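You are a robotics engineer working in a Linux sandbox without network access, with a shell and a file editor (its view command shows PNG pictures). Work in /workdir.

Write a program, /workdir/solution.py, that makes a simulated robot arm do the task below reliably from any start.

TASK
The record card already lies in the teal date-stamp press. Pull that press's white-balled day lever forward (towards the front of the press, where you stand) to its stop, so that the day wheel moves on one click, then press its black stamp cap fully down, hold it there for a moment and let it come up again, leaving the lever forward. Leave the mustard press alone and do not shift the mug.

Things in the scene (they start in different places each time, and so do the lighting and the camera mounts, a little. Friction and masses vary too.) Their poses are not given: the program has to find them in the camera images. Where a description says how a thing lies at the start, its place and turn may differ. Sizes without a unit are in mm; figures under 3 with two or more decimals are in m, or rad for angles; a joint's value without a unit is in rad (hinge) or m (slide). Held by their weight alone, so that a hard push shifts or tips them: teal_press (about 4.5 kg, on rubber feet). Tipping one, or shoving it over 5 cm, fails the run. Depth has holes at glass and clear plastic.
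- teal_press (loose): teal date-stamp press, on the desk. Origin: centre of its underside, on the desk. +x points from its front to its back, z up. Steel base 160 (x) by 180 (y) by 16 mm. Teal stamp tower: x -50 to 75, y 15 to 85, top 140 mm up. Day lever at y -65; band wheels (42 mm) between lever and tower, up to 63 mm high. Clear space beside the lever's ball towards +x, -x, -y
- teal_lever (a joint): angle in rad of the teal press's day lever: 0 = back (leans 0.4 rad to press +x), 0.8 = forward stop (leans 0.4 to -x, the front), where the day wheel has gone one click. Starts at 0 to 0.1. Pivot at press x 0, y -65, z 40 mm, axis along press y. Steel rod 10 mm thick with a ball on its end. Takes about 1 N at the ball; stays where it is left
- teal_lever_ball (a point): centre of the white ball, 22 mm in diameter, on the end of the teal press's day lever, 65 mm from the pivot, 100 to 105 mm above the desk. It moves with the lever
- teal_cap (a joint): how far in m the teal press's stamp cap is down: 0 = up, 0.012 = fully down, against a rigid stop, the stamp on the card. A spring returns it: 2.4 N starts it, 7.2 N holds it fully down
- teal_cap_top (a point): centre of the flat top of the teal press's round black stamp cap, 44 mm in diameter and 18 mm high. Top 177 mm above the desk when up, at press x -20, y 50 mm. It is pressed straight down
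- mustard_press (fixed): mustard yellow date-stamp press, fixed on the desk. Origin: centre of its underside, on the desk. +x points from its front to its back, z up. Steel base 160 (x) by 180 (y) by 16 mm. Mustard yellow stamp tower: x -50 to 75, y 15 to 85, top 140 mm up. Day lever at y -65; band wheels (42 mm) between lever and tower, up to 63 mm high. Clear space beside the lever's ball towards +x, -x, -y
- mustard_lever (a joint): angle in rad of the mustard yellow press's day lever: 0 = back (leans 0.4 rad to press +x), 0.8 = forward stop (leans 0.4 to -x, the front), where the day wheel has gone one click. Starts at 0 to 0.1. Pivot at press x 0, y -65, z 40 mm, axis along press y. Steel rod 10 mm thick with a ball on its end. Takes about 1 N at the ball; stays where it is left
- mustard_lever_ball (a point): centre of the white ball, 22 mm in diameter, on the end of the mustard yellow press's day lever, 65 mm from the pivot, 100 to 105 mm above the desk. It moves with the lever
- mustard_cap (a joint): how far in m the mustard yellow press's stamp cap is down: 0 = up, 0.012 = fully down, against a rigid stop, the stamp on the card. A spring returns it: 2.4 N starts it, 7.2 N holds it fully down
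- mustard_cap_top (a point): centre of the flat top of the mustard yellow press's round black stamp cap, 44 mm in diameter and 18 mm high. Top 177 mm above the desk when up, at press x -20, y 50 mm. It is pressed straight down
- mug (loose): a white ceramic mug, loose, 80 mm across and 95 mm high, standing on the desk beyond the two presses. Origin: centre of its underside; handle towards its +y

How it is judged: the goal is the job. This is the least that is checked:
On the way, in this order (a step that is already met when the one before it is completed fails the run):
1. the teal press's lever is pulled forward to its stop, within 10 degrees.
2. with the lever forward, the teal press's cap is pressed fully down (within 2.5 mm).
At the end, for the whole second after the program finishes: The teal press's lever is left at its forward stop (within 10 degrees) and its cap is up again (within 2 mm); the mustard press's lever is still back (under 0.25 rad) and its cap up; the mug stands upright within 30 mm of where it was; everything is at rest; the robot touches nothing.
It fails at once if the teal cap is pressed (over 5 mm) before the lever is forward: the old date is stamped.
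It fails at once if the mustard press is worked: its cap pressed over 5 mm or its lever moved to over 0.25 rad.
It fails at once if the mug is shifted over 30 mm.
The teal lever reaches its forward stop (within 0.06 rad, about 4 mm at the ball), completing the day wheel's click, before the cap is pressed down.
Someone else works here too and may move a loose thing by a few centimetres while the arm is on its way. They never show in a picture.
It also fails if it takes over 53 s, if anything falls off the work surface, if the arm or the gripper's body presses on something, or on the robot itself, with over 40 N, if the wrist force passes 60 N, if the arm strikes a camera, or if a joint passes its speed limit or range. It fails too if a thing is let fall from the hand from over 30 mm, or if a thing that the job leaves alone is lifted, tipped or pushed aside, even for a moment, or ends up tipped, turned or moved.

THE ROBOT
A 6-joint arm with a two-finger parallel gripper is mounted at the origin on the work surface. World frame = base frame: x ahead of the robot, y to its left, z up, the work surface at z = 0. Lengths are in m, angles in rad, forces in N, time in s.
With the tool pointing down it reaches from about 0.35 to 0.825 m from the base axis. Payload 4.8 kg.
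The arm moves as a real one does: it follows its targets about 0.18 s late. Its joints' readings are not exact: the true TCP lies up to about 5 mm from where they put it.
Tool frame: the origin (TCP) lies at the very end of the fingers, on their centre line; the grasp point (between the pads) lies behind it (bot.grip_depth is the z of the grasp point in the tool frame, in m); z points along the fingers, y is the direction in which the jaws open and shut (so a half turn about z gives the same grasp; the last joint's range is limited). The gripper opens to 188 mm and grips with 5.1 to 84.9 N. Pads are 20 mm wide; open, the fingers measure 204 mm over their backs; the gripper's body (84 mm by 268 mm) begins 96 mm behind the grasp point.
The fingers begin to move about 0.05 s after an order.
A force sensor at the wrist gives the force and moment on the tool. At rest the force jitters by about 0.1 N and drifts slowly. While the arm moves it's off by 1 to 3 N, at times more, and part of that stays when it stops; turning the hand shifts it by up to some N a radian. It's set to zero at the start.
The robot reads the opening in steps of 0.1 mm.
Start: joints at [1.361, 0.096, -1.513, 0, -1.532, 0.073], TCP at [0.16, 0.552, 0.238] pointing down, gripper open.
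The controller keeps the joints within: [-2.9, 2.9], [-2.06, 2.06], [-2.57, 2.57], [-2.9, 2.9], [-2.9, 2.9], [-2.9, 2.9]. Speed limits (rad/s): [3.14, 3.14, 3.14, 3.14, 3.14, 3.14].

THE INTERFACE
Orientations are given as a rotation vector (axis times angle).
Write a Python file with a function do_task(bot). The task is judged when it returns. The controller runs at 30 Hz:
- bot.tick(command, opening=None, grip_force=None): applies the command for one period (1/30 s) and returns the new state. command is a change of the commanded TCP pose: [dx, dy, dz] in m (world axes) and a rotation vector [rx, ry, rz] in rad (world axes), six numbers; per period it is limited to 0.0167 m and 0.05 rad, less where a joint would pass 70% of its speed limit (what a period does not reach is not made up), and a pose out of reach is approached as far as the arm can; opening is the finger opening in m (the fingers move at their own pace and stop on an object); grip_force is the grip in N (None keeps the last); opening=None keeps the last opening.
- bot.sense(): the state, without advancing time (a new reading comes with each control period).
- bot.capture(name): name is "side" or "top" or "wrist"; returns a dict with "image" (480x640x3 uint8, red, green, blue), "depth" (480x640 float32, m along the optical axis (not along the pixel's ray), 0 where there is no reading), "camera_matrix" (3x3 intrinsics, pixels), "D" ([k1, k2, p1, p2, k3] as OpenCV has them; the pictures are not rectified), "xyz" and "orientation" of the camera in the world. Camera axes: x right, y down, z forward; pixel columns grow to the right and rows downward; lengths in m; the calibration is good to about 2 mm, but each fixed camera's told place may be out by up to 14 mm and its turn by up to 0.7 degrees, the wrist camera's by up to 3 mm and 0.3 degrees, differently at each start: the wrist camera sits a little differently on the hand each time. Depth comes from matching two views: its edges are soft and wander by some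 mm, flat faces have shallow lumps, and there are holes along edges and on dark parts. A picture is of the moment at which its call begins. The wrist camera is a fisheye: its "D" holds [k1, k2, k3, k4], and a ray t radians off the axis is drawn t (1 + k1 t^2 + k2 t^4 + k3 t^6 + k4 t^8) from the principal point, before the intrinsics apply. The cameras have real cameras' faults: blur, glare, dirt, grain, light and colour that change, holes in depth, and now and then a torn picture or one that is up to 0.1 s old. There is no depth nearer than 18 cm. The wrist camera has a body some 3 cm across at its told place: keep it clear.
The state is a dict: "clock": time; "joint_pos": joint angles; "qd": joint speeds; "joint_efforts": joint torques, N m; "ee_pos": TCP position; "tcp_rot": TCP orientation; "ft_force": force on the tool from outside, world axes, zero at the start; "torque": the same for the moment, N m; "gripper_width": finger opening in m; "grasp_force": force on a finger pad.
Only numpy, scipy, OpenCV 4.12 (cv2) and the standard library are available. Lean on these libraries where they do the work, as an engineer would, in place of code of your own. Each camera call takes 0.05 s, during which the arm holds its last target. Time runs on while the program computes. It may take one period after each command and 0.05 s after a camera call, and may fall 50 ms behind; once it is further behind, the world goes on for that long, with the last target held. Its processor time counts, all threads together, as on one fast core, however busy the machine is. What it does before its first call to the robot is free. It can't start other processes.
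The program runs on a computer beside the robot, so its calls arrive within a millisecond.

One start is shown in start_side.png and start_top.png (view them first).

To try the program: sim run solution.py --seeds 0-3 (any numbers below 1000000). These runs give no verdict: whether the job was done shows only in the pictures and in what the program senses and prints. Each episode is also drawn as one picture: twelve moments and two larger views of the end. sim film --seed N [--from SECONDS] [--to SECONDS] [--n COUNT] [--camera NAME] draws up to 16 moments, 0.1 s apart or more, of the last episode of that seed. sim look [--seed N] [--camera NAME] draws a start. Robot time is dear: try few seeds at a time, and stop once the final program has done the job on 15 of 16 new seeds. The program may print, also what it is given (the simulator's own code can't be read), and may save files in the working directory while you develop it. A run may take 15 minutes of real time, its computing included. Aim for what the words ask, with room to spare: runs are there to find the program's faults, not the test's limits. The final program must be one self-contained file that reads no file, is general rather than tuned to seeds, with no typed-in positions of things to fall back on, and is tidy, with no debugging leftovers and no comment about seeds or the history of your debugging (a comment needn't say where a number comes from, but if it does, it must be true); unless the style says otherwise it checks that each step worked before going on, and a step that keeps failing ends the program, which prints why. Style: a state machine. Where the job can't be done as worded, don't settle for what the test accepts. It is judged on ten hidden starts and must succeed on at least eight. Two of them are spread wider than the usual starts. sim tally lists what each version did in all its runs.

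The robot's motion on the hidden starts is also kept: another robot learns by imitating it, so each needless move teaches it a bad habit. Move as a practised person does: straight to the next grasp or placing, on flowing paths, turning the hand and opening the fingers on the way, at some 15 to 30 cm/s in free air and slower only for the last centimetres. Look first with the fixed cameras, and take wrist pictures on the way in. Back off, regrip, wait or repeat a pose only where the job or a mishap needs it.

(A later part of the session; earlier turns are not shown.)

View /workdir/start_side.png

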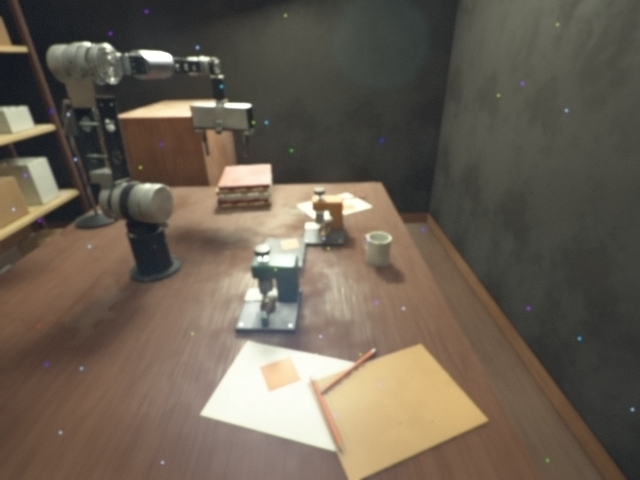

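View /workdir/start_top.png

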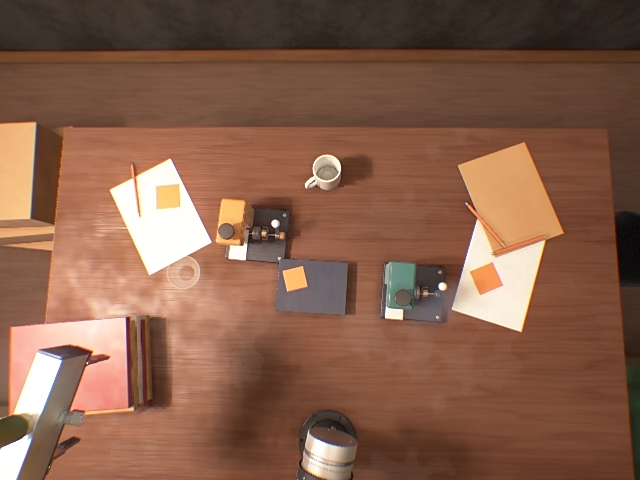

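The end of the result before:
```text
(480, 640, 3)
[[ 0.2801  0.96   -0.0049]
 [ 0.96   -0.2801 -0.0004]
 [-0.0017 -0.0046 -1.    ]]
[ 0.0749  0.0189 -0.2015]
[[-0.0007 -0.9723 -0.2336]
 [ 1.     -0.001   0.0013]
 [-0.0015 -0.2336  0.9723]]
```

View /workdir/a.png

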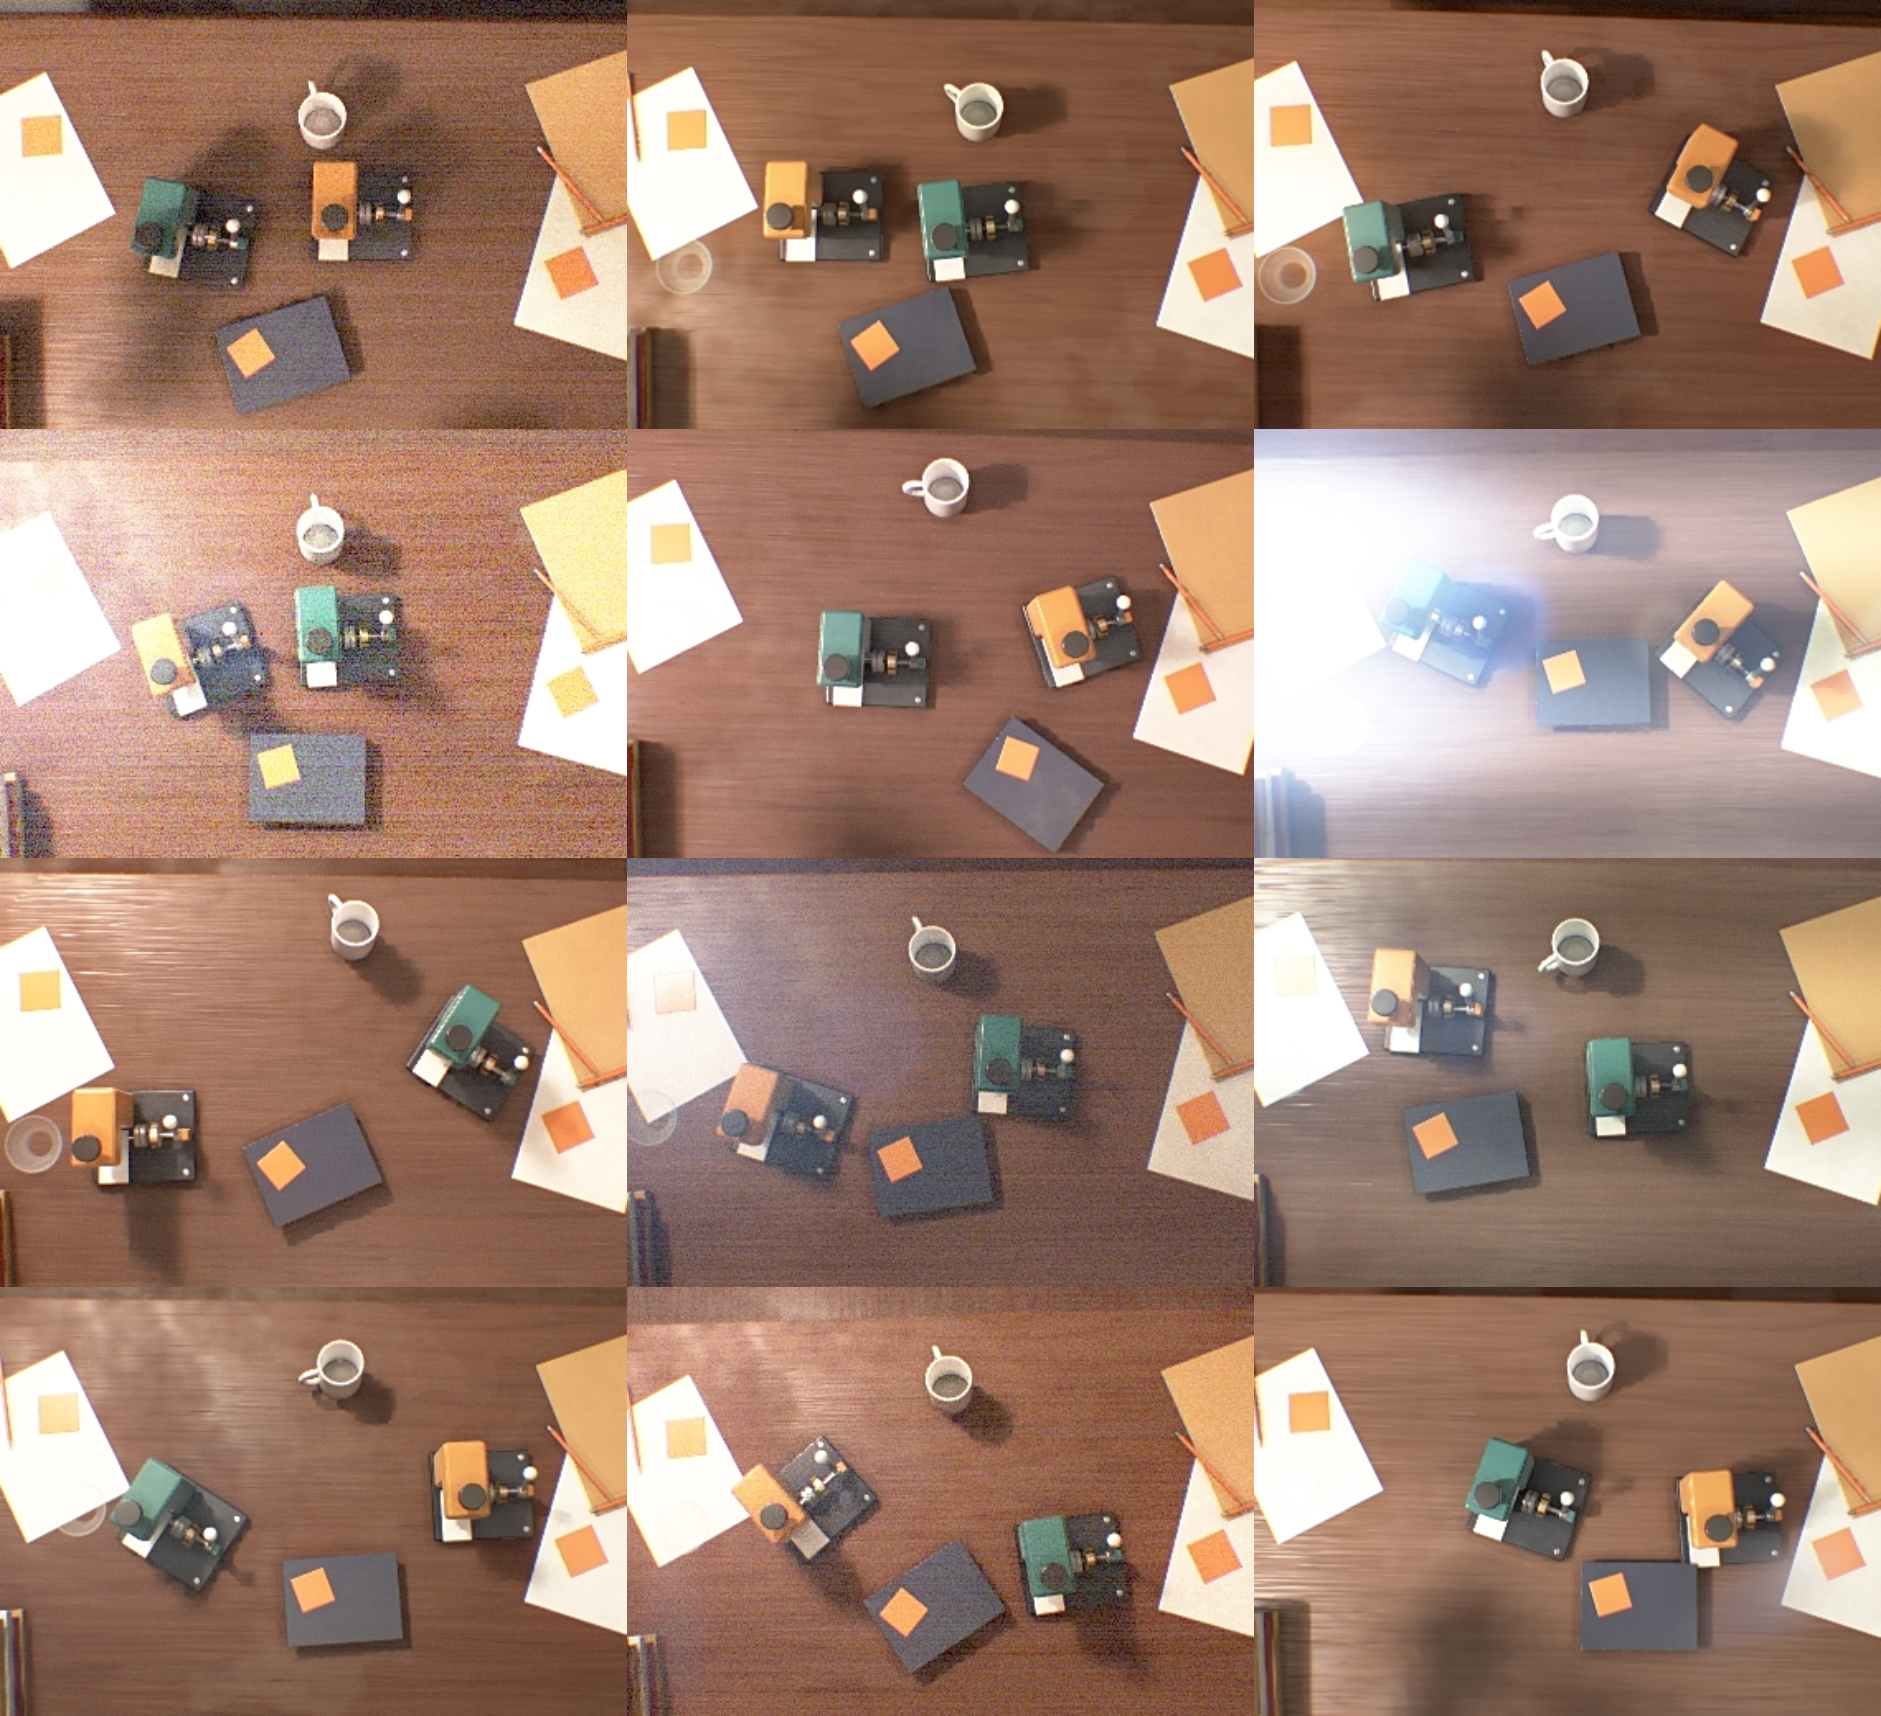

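```bash
cd /workdir; cat > p0.py <<'E'
import cv2,numpy as np
from scipy.spatial.transform import Rotation as R
cv2.setNumThreads(1)
_c={}
def rays(p):
    k=p['camera_matrix'].tobytes()
    if k not in _c:
        u,v=np.meshgrid(np.arange(640.),np.arange(480.)); px=np.stack([u,v],-1).reshape(-1,1,2)
        f=cv2.fisheye.undistortPoints if len(p['D'])==4 else cv2.undistortPoints
        n=f(px,p['camera_matrix'],p['D']).reshape(480,640,2)
        _c[k]=np.dstack([n,np.ones((480,640))]).astype('f4')
    return _c[k]
def cloud(p):
    P=(rays(p)*p['depth'][...,None])@R.from_rotvec(p['orientation']).as_matrix().T+p['xyz']
    P[p['depth']==0]=np.nan
    return P
def towers(p):
    P=cloud(p);z=P[...,2]
    m=((z>.115)&(z<.2)).astype('u1')
    m=cv2.morphologyEx(m,cv2.MORPH_CLOSE,np.ones((3,3)))
    n,l,st,_=cv2.connectedComponentsWithStats(m);out=[]
    for i in range(1,n):
        if st[i,4]<300: continue
        k=(l==i)&np.isfinite(z);q=P[k];zt=np.percentile(q[:,2],45)
        top=q[q[:,2]>zt-.008]
        c,wh,a=cv2.minAreaRect((top[:,:2]*1000).astype('f4'));c=np.array(c)/1000
        if not(100<max(wh)<160 and 50<min(wh)<100):continue
        a=np.radians(a+(90 if wh[0]<wh[1] else 0));cap=q[q[:,2]>zt+.02]
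        if (cap[:,:2].mean(0)-c)@[np.cos(a),np.sin(a)]>0:a+=np.pi
        a=(a+np.pi)%(2*np.pi)-np.pi
        col=np.median(p['image'][k],0)
        out.append(dict(c=c,yaw=a,wh=np.round(wh),zt=zt,ncap=len(cap),n=len(q),col=col,teal=(col[1]-col[0])/col.sum()))
    return sorted(out,key=lambda o:-o['teal'])
E
cat > t.py <<'E'
from p0 import *
import pickle,glob
np.set_printoptions(precision=4,suppress=True)
ims=[]
for f in sorted(glob.glob('data/g*')):
    d=pickle.load(open(f,'rb'));print(f)
    for o in towers(d['top']):print(o)
    z=cloud(d['top'])[130:370,140:500,2]
    c=cv2.applyColorMap(np.clip((np.nan_to_num(z)+.03)/.23*255,0,255).astype('u1'),cv2.COLORMAP_TURBO);c[np.isnan(z)]=0
    ims.append(cv2.resize(c,None,fx=2.5,fy=2.5,interpolation=0))
cv2.imwrite('a.png',np.vstack([np.hstack(ims[i:i+2]) for i in (0,2,4)]))
E
python3 t.py
```

View /workdir/a.png

```text
data/g_393874.pkl
{'c': array([ 0.4281, -0.1596]), 'yaw': np.float64(0.286698912016468), 'wh': array([112.,  67.]), 'zt': np.float64(0.1377319098040652), 'ncap': 213, 'n': 1087, 'col': array([103., 145., 137.]), 'teal': np.float64(0.10909090909090909)}
{'c': array([0.5616, 0.2595]), 'yaw': np.float64(-0.007624230726733572), 'wh': array([ 66., 119.]), 'zt': np.float64(0.14127044077941686), 'ncap': 195, 'n': 1100, 'col': array([240., 186., 141.]), 'teal': np.float64(-0.09523809523809523)}
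data/g_396570.pkl
{'c': array([0.5855, 0.2781]), 'yaw': np.float64(0.0690722412138105), 'wh': array([115.,  63.]), 'zt': np.float64(0.12865441760817525), 'ncap': 174, 'n': 935, 'col': array([136., 157., 132.]), 'teal': np.float64(0.04941176470588235)}
{'c': array([ 0.562 , -0.2025]), 'yaw': np.float64(0.04627373055353656), 'wh': array([112.,  63.]), 'zt': np.float64(0.12536560689999854), 'ncap': 165, 'n': 831, 'col': array([228., 154.,  86.]), 'teal': np.float64(-0.1581196581196581)}
data/g_407981.pkl
{'c': array([ 0.6043, -0.0685]), 'yaw': np.float64(-0.34041616949439657), 'wh': array([ 62., 117.]), 'zt': np.float64(0.13381426377784955), 'ncap': 176, 'n': 964, 'col': array([119., 169., 171.]), 'teal': np.float64(0.10893246187363835)}
{'c': array([0.5834, 0.1778]), 'yaw': np.float64(-0.523555698967666), 'wh': array([ 63., 116.]), 'zt': np.float64(0.13374173555379645), 'ncap': 200, 'n': 1015, 'col': array([252., 223., 178.]), 'teal': np.float64(-0.0444104134762634)}
data/g_412316.pkl
{'c': array([0.585, 0.313]), 'yaw': np.float64(-0.5007811442736365), 'wh': array([ 71., 117.]), 'zt': np.float64(0.15571810029754737), 'ncap': 195, 'n': 1254, 'col': array([114., 132., 121.]), 'teal': np.float64(0.04904632152588556)}
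{'c': array([ 0.5791, -0.0832]), 'yaw': np.float64(-0.5206159020193546), 'wh': array([ 56., 116.]), 'zt': np.float64(0.1523726948860737), 'ncap': 191, 'n': 973, 'col': array([223., 151.,  77.]), 'teal': np.float64(-0.15964523281596452)}
data/g_421274.pkl
{'c': array([0.6178, 0.2546]), 'yaw': np.float64(-0.22758122990104823), 'wh': array([ 67., 120.]), 'zt': np.float64(0.14278411507935), 'ncap': 191, 'n': 1142, 'col': array([114., 150., 145.]), 'teal': np.float64(0.08801955990220049)}
{'c': array([ 0.5458, -0.1933]), 'yaw': np.float64(0.23794122614707902), 'wh': array([116.,  64.]), 'zt': np.float64(0.14048372901270917), 'ncap': 198, 'n': 1029, 'col': array([232., 166., 100.]), 'teal': np.float64(-0.13253012048192772)}
data/g_424415.pkl
{'c': array([ 0.5069, -0.0894]), 'yaw': np.float64(-0.17362731727075165), 'wh': array([ 64., 110.]), 'zt': np.float64(0.14840514112787678), 'ncap': 200, 'n': 1022, 'col': array([ 98. , 135. , 125.5]), 'teal': np.float64(0.10320781032078104)}
{'c': array([0.5561, 0.3026]), 'yaw': np.float64(-0.2357764423654949), 'wh': array([ 65., 115.]), 'zt': np.float64(0.14295009139004036), 'ncap': 213, 'n': 1079, 'col': array([248., 193., 115.]), 'teal': np.float64(-0.09892086330935251)}
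```

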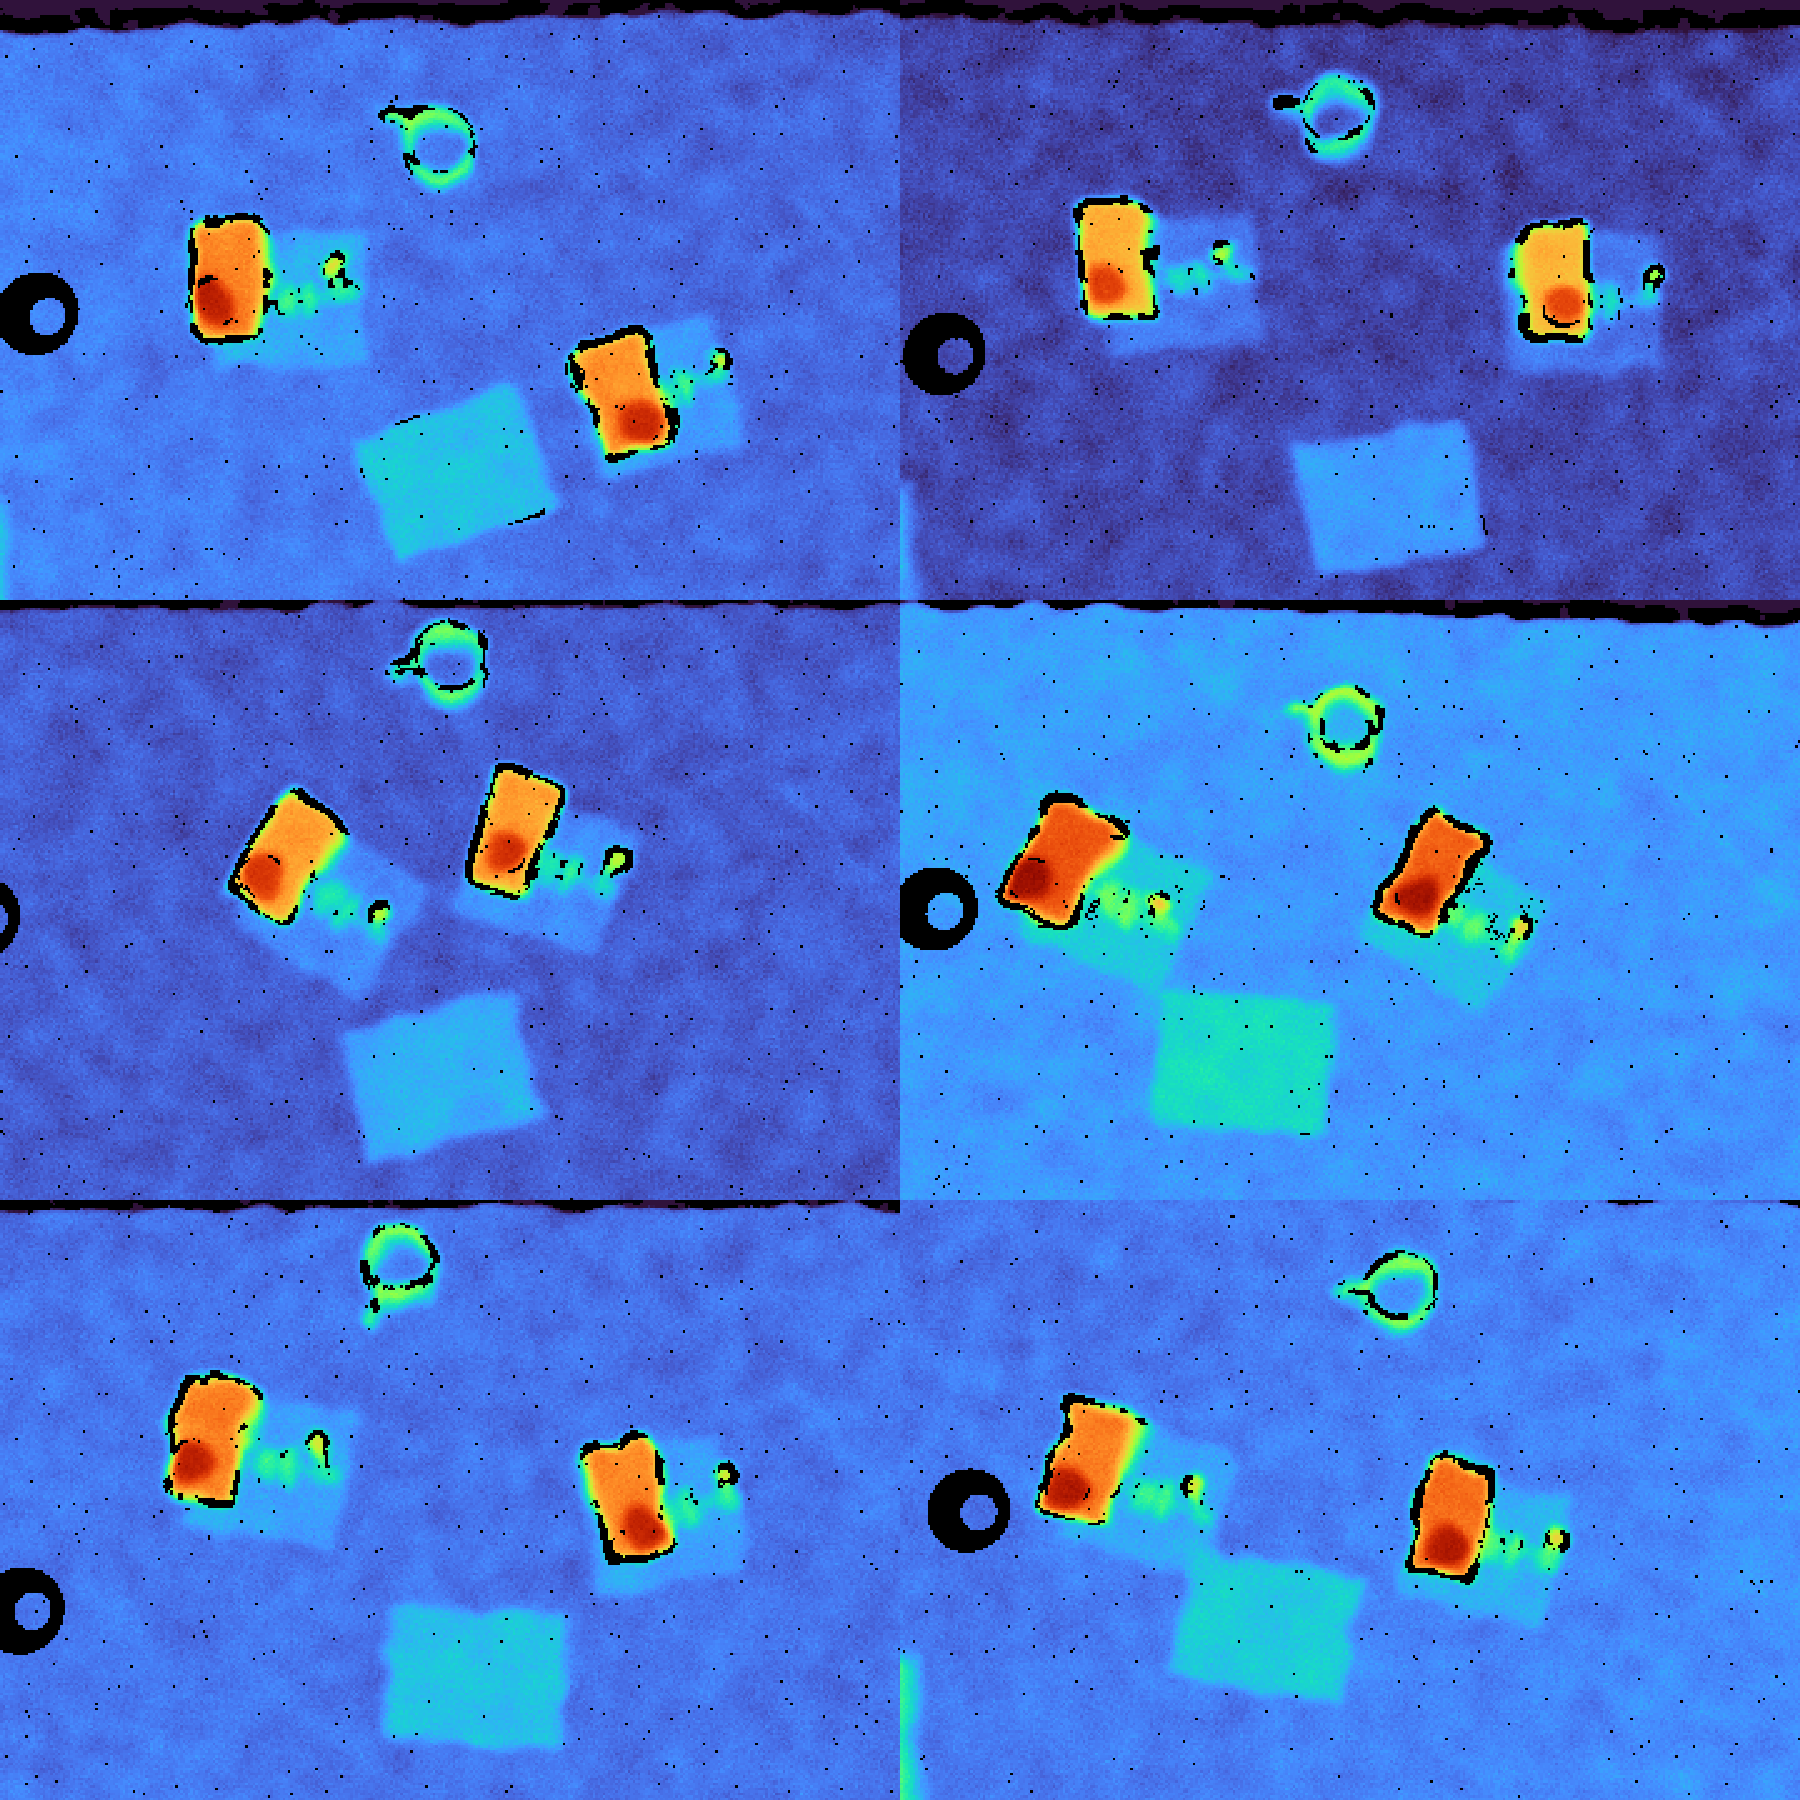

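```bash
cd /workdir; cat p0.py > ex.py; cat >> ex.py <<'E'
import pickle
from scipy.interpolate import BSpline
def do_task(bot):
    print(bot.grip_depth)
    top=bot.capture('top');o=towers(top)[0];a=o['yaw']
    Rz=R.from_euler('z',a);org=np.r_[o['c'],0]-Rz.apply([.0125,.05,0])
    s=bot.sense();cmd=s['ee_pos'].copy();rc=R.from_rotvec(s['tcp_rot'])
    pics=[];log=[]
    def go(g,yaw,T,every):
        nonlocal cmd,rc
        p0=cmd.copy();rg=R.from_euler('z',yaw)*R.from_euler('x',np.pi);dr=(rg*rc.inv()).as_rotvec();n=int(T*30);u0=0
        for i in range(1,n+1):
            t=i/n;u=t*t*(3-2*t)
            s=bot.tick(np.r_[(g-p0)*(u-u0),dr*(u-u0)],opening=0.0,grip_force=20);u0=u;log.append((s,p0+(g-p0)*u))
            if every and i%every==0: s=bot.sense();pics.append((bot.capture('wrist'),s))
        cmd=g.copy();rc=rg
    go(org+Rz.apply([.055,-.065,.24]),a+np.pi/2,3.5,15)
    go(cmd,a+np.pi/2,.5,15)
    go(org+Rz.apply([.055,-.065,.135]),a+np.pi/2,1,10)
    go(cmd,a+np.pi/2,.5,15)
    t2=bot.capture('top');sd=bot.capture('side')
    print(org,a,cmd,bot.sense()['ee_pos'],bot.sense()['joint_pos'])
    f='data/e_%d.pkl'%int(abs(top['xyz'][0])*1e6);print(f)
    pickle.dump(dict(top=top,t2=t2,side=sd,pics=pics,log=log),open(f,'wb'))
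E
sim run ex.py --seeds 9,11,2
```

```text
seed 9: ran (7.55 s)
  peaks (forces smoothed over 0.04 s; joint_speed as a share of its limit): {'wrist_N': 4.13, 'joint_speed': 0.29}
  printed:
    -0.0115
    [ 0.57891246 -0.05152428  0.        ] 0.04989116884121847 [ 0.6370856  -0.11370053  0.135     ] [ 0.63824422 -0.11539615  0.13817067] [-0.11571403  0.31358392 -1.45199044  0.00263759 -1.37167664 -1.73765384]
    data/e_413458.pkl
seed 11: ran (7.61 s, 0.06 s of it while the program computed)
  peaks (forces smoothed over 0.04 s; joint_speed as a share of its limit): {'wrist_N': 2.43, 'joint_speed': 0.16}
  printed:
    -0.0115
    [0.57210469 0.23645402 0.        ] -0.4719763273443114 [0.59153954 0.15355477 0.135     ] [0.59267593 0.15225353 0.13815037] [ 0.32096292  0.21976356 -1.56443937 -0.00169097 -1.35285115 -0.77867516]
    data/e_400627.pkl
seed 2: ran (7.55 s)
  peaks (forces smoothed over 0.04 s; joint_speed as a share of its limit): {'wrist_N': 2.24, 'joint_speed': 0.15}
  printed:
    -0.0115
    [0.55003021 0.27513971 0.        ] -0.5007811442736365 [0.56706943 0.19171511 0.135     ] [0.56821782 0.19034712 0.13816417] [ 0.39462174  0.18781195 -1.60119464 -0.00235839 -1.34827733 -0.67615013]
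    data/e_412316.pkl
seed 2 drawn, picture: /workdir/pics/film_9_2.png
seed 9 drawn, picture: /workdir/pics/film_9_9.png
seed 11 drawn, picture: /workdir/pics/film_9_11.png
3 run
```

```bash
cd /workdir; cat > t.py <<'E'
from p0 import *
import pickle,glob
np.set_printoptions(precision=4,suppress=True,linewidth=160)
rows=[]
def hm(p):
    z=cloud(p)[...,2]
    c=cv2.applyColorMap(np.clip((np.nan_to_num(z)+.03)/.23*255,0,255).astype('u1'),cv2.COLORMAP_TURBO);c[np.isnan(z)]=0;return c
for f in sorted(glob.glob('data/e*')):
    d=pickle.load(open(f,'rb'))
    ps=[d['pics'][i][0] for i in (4,7,11)]
    rows+=[np.hstack([p['image'][20:340,:,::-1] for p in ps]),np.hstack([hm(p)[20:340] for p in ps])]
    for p,s in d['pics']:
        print(R.from_rotvec(s['tcp_rot']).inv().apply(p['xyz']-s['ee_pos']), np.nanmedian(cloud(p)[...,2]))
for s,c in d['log'][::6]:print(round(s['clock'],2),s['ee_pos'],s['ee_pos']-c,s['ft_force'],s['gripper_width'])
cv2.imwrite('a.png',np.vstack(rows))
E
python3 t.py
```

View /workdir/a.png

View /workdir/pics/film_9_9.png

```text
[ 0.0749  0.0189 -0.2015] -0.0011177602892559757
[ 0.0749  0.0189 -0.2015] -0.0018631605896734516
[ 0.0749  0.0189 -0.2015] -0.0027352610584068793
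[ 0.0749  0.0189 -0.2015] -0.0035174903447690586
[ 0.0749  0.0189 -0.2015] -0.004043062368040973
[ 0.0749  0.0189 -0.2015] -0.004508035266711674
[ 0.0749  0.0189 -0.2015] -0.004829530286947048
[ 0.0749  0.0189 -0.2015] -0.004758987998803255
[ 0.0749  0.0189 -0.2015] -0.004826043281031478
[ 0.0749  0.0189 -0.2015] -0.004813223813456946
[ 0.0749  0.0189 -0.2015] -0.004804823488461507
[ 0.0749  0.0189 -0.2015] -0.004802086829257618
[ 0.0749  0.0189 -0.2015] -0.0018322504690467811
[ 0.0749  0.0189 -0.2015] -0.002197871482556263
[ 0.0749  0.0189 -0.2015] -0.002770867892230522
[ 0.0749  0.0189 -0.2015] -0.0033449153834571865
[ 0.0749  0.0189 -0.2015] -0.003734245156552962
[ 0.0749  0.0189 -0.2015] -0.004115426454061488
[ 0.0749  0.0189 -0.2015] -0.0042989566891973585
[ 0.0749  0.0189 -0.2015] -0.004338982614574938
[ 0.0749  0.0189 -0.2015] -0.004348304155978422
[ 0.0749  0.0189 -0.2015] -0.004236339096785391
[ 0.0749  0.0189 -0.2015] -0.0042160786228064295
[ 0.0749  0.0189 -0.2015] -0.00418469881938166
[ 0.0749  0.0189 -0.2015] -0.00613942447576471
[ 0.0749  0.0189 -0.2015] -0.006616719991186681
[ 0.0749  0.0189 -0.2015] -0.007110073880680412
[ 0.0749  0.0189 -0.2015] -0.0072664972989983645
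[ 0.0749  0.0189 -0.2015] -0.0068839107227274265
[ 0.0749  0.0189 -0.2015] -0.006838698706434332
[ 0.0749  0.0189 -0.2015] -0.006992556150472562
[ 0.0749  0.0189 -0.2015] -0.007010138196469895
[ 0.0749  0.0189 -0.2015] -0.006960042135073702
[ 0.0749  0.0189 -0.2015] -0.006544583214877442
[ 0.0749  0.0189 -0.2015] -0.006153805533160195
[ 0.0749  0.0189 -0.2015] -0.006087065334733133
0.08 [0.1593 0.5536 0.2354] [-0.0001  0.0002  0.    ] [ 0.0069 -0.0779  0.0477] 0.188155
0.28 [0.1595 0.5536 0.2359] [-0.0059  0.0085  0.0005] [-0.3129 -0.2802 -1.1771] 0.154154
0.48 [0.1664 0.5434 0.2387] [-0.013   0.0179  0.0031] [ 0.2992 -0.4233  0.3232] 0.105875
0.73 [0.186 0.516 0.239] [-0.0146  0.02    0.0033] [-0.2997  0.2686 -0.1445] 0.045375
0.93 [0.2057 0.4894 0.2393] [-0.0219  0.0313  0.0032] [ 0.1107  0.3824 -0.0066] 0.003267
1.18 [0.2412 0.4411 0.24  ] [-0.0184  0.0276  0.0037] [0.5545 0.2104 0.0002] 0.000484
1.38 [0.2687 0.4015 0.2402] [-0.0268  0.038   0.0035] [ 0.7316  0.6374 -0.5549] 0.000484
1.58 [0.3026 0.3551 0.2407] [-0.0315  0.0455  0.0036] [ 0.0949 -0.4207 -0.4596] 0.000484
1.83 [0.3475 0.292  0.2412] [-0.0269  0.0387  0.0037] [-3.4047  2.8266 -0.7787] 0.000484
2.03 [0.3822 0.2433 0.2414] [-0.033   0.0472  0.0035] [ 0.3674 -0.0189  0.2434] 0.000484
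2.28 [0.4289 0.1716 0.2412] [-0.0268  0.032   0.003 ] [-0.0773  0.1982  0.602 ] 0.000484
2.48 [0.4586 0.1283 0.2417] [-0.036   0.0431  0.0031] [-1.3092  3.9757  0.4511] 0.000484
2.68 [0.4953 0.0754 0.2423] [-0.0357  0.041   0.0034] [0.1116 0.2851 1.1712] 0.000484
2.93 [0.537  0.0177 0.2428] [-0.0267  0.0289  0.0035] [ 0.298   6.0361 -0.6435] 0.000484
3.13 [ 0.5645 -0.0186  0.2433] [-0.0272  0.0317  0.0037] [0.3558 0.2497 0.3083] 0.000484
3.38 [ 0.597  -0.0677  0.2435] [-0.0169  0.0135  0.0037] [0.3037 0.0834 0.5755] 0.000484
3.58 [ 0.6152 -0.0878  0.2437] [-0.014   0.0148  0.0038] [ 0.4655  0.7046 -0.5453] 0.000484
3.78 [ 0.6301 -0.1062  0.2431] [-0.0065  0.0068  0.0031] [ 0.4018 -0.0656 -0.4873] 0.000484
4.03 [ 0.6378 -0.115   0.243 ] [ 0.0008 -0.0013  0.003 ] [ 0.0869  0.3338 -0.0113] 0.000484
4.23 [ 0.6383 -0.115   0.2432] [ 0.0012 -0.0013  0.0032] [ 0.1602  0.5048 -0.0759] 0.000484
4.48 [ 0.6383 -0.115   0.2431] [ 0.0012 -0.0013  0.0035] [-0.0379  0.6276  0.0239] 0.000484
4.68 [ 0.6384 -0.1151  0.2429] [ 0.0013 -0.0014  0.0174] [-0.1024  0.292   1.2577] 0.000484
4.93 [ 0.6382 -0.115   0.2214] [ 0.0011 -0.0013  0.0234] [-0.3503  0.5156  0.0534] 0.000484
5.13 [ 0.6383 -0.115   0.1963] [ 0.0012 -0.0013  0.0293] [-0.4567  0.2127  0.6565] 0.000484
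5.38 [ 0.6378 -0.115   0.1646] [ 0.0008 -0.0013  0.0219] [0.1293 0.1264 0.2817] 0.000484
5.63 [ 0.6378 -0.1153  0.1423] [ 0.0008 -0.0016  0.0073] [-0.0881  0.1415 -0.5642] 0.000484
5.83 [ 0.6383 -0.1154  0.1388] [ 0.0012 -0.0017  0.0038] [ 0.1064  0.2628 -0.2811] 0.000484
6.03 [ 0.6383 -0.1154  0.1383] [ 0.0012 -0.0017  0.0033] [ 0.0212  0.2664 -0.0686] 0.000484
```

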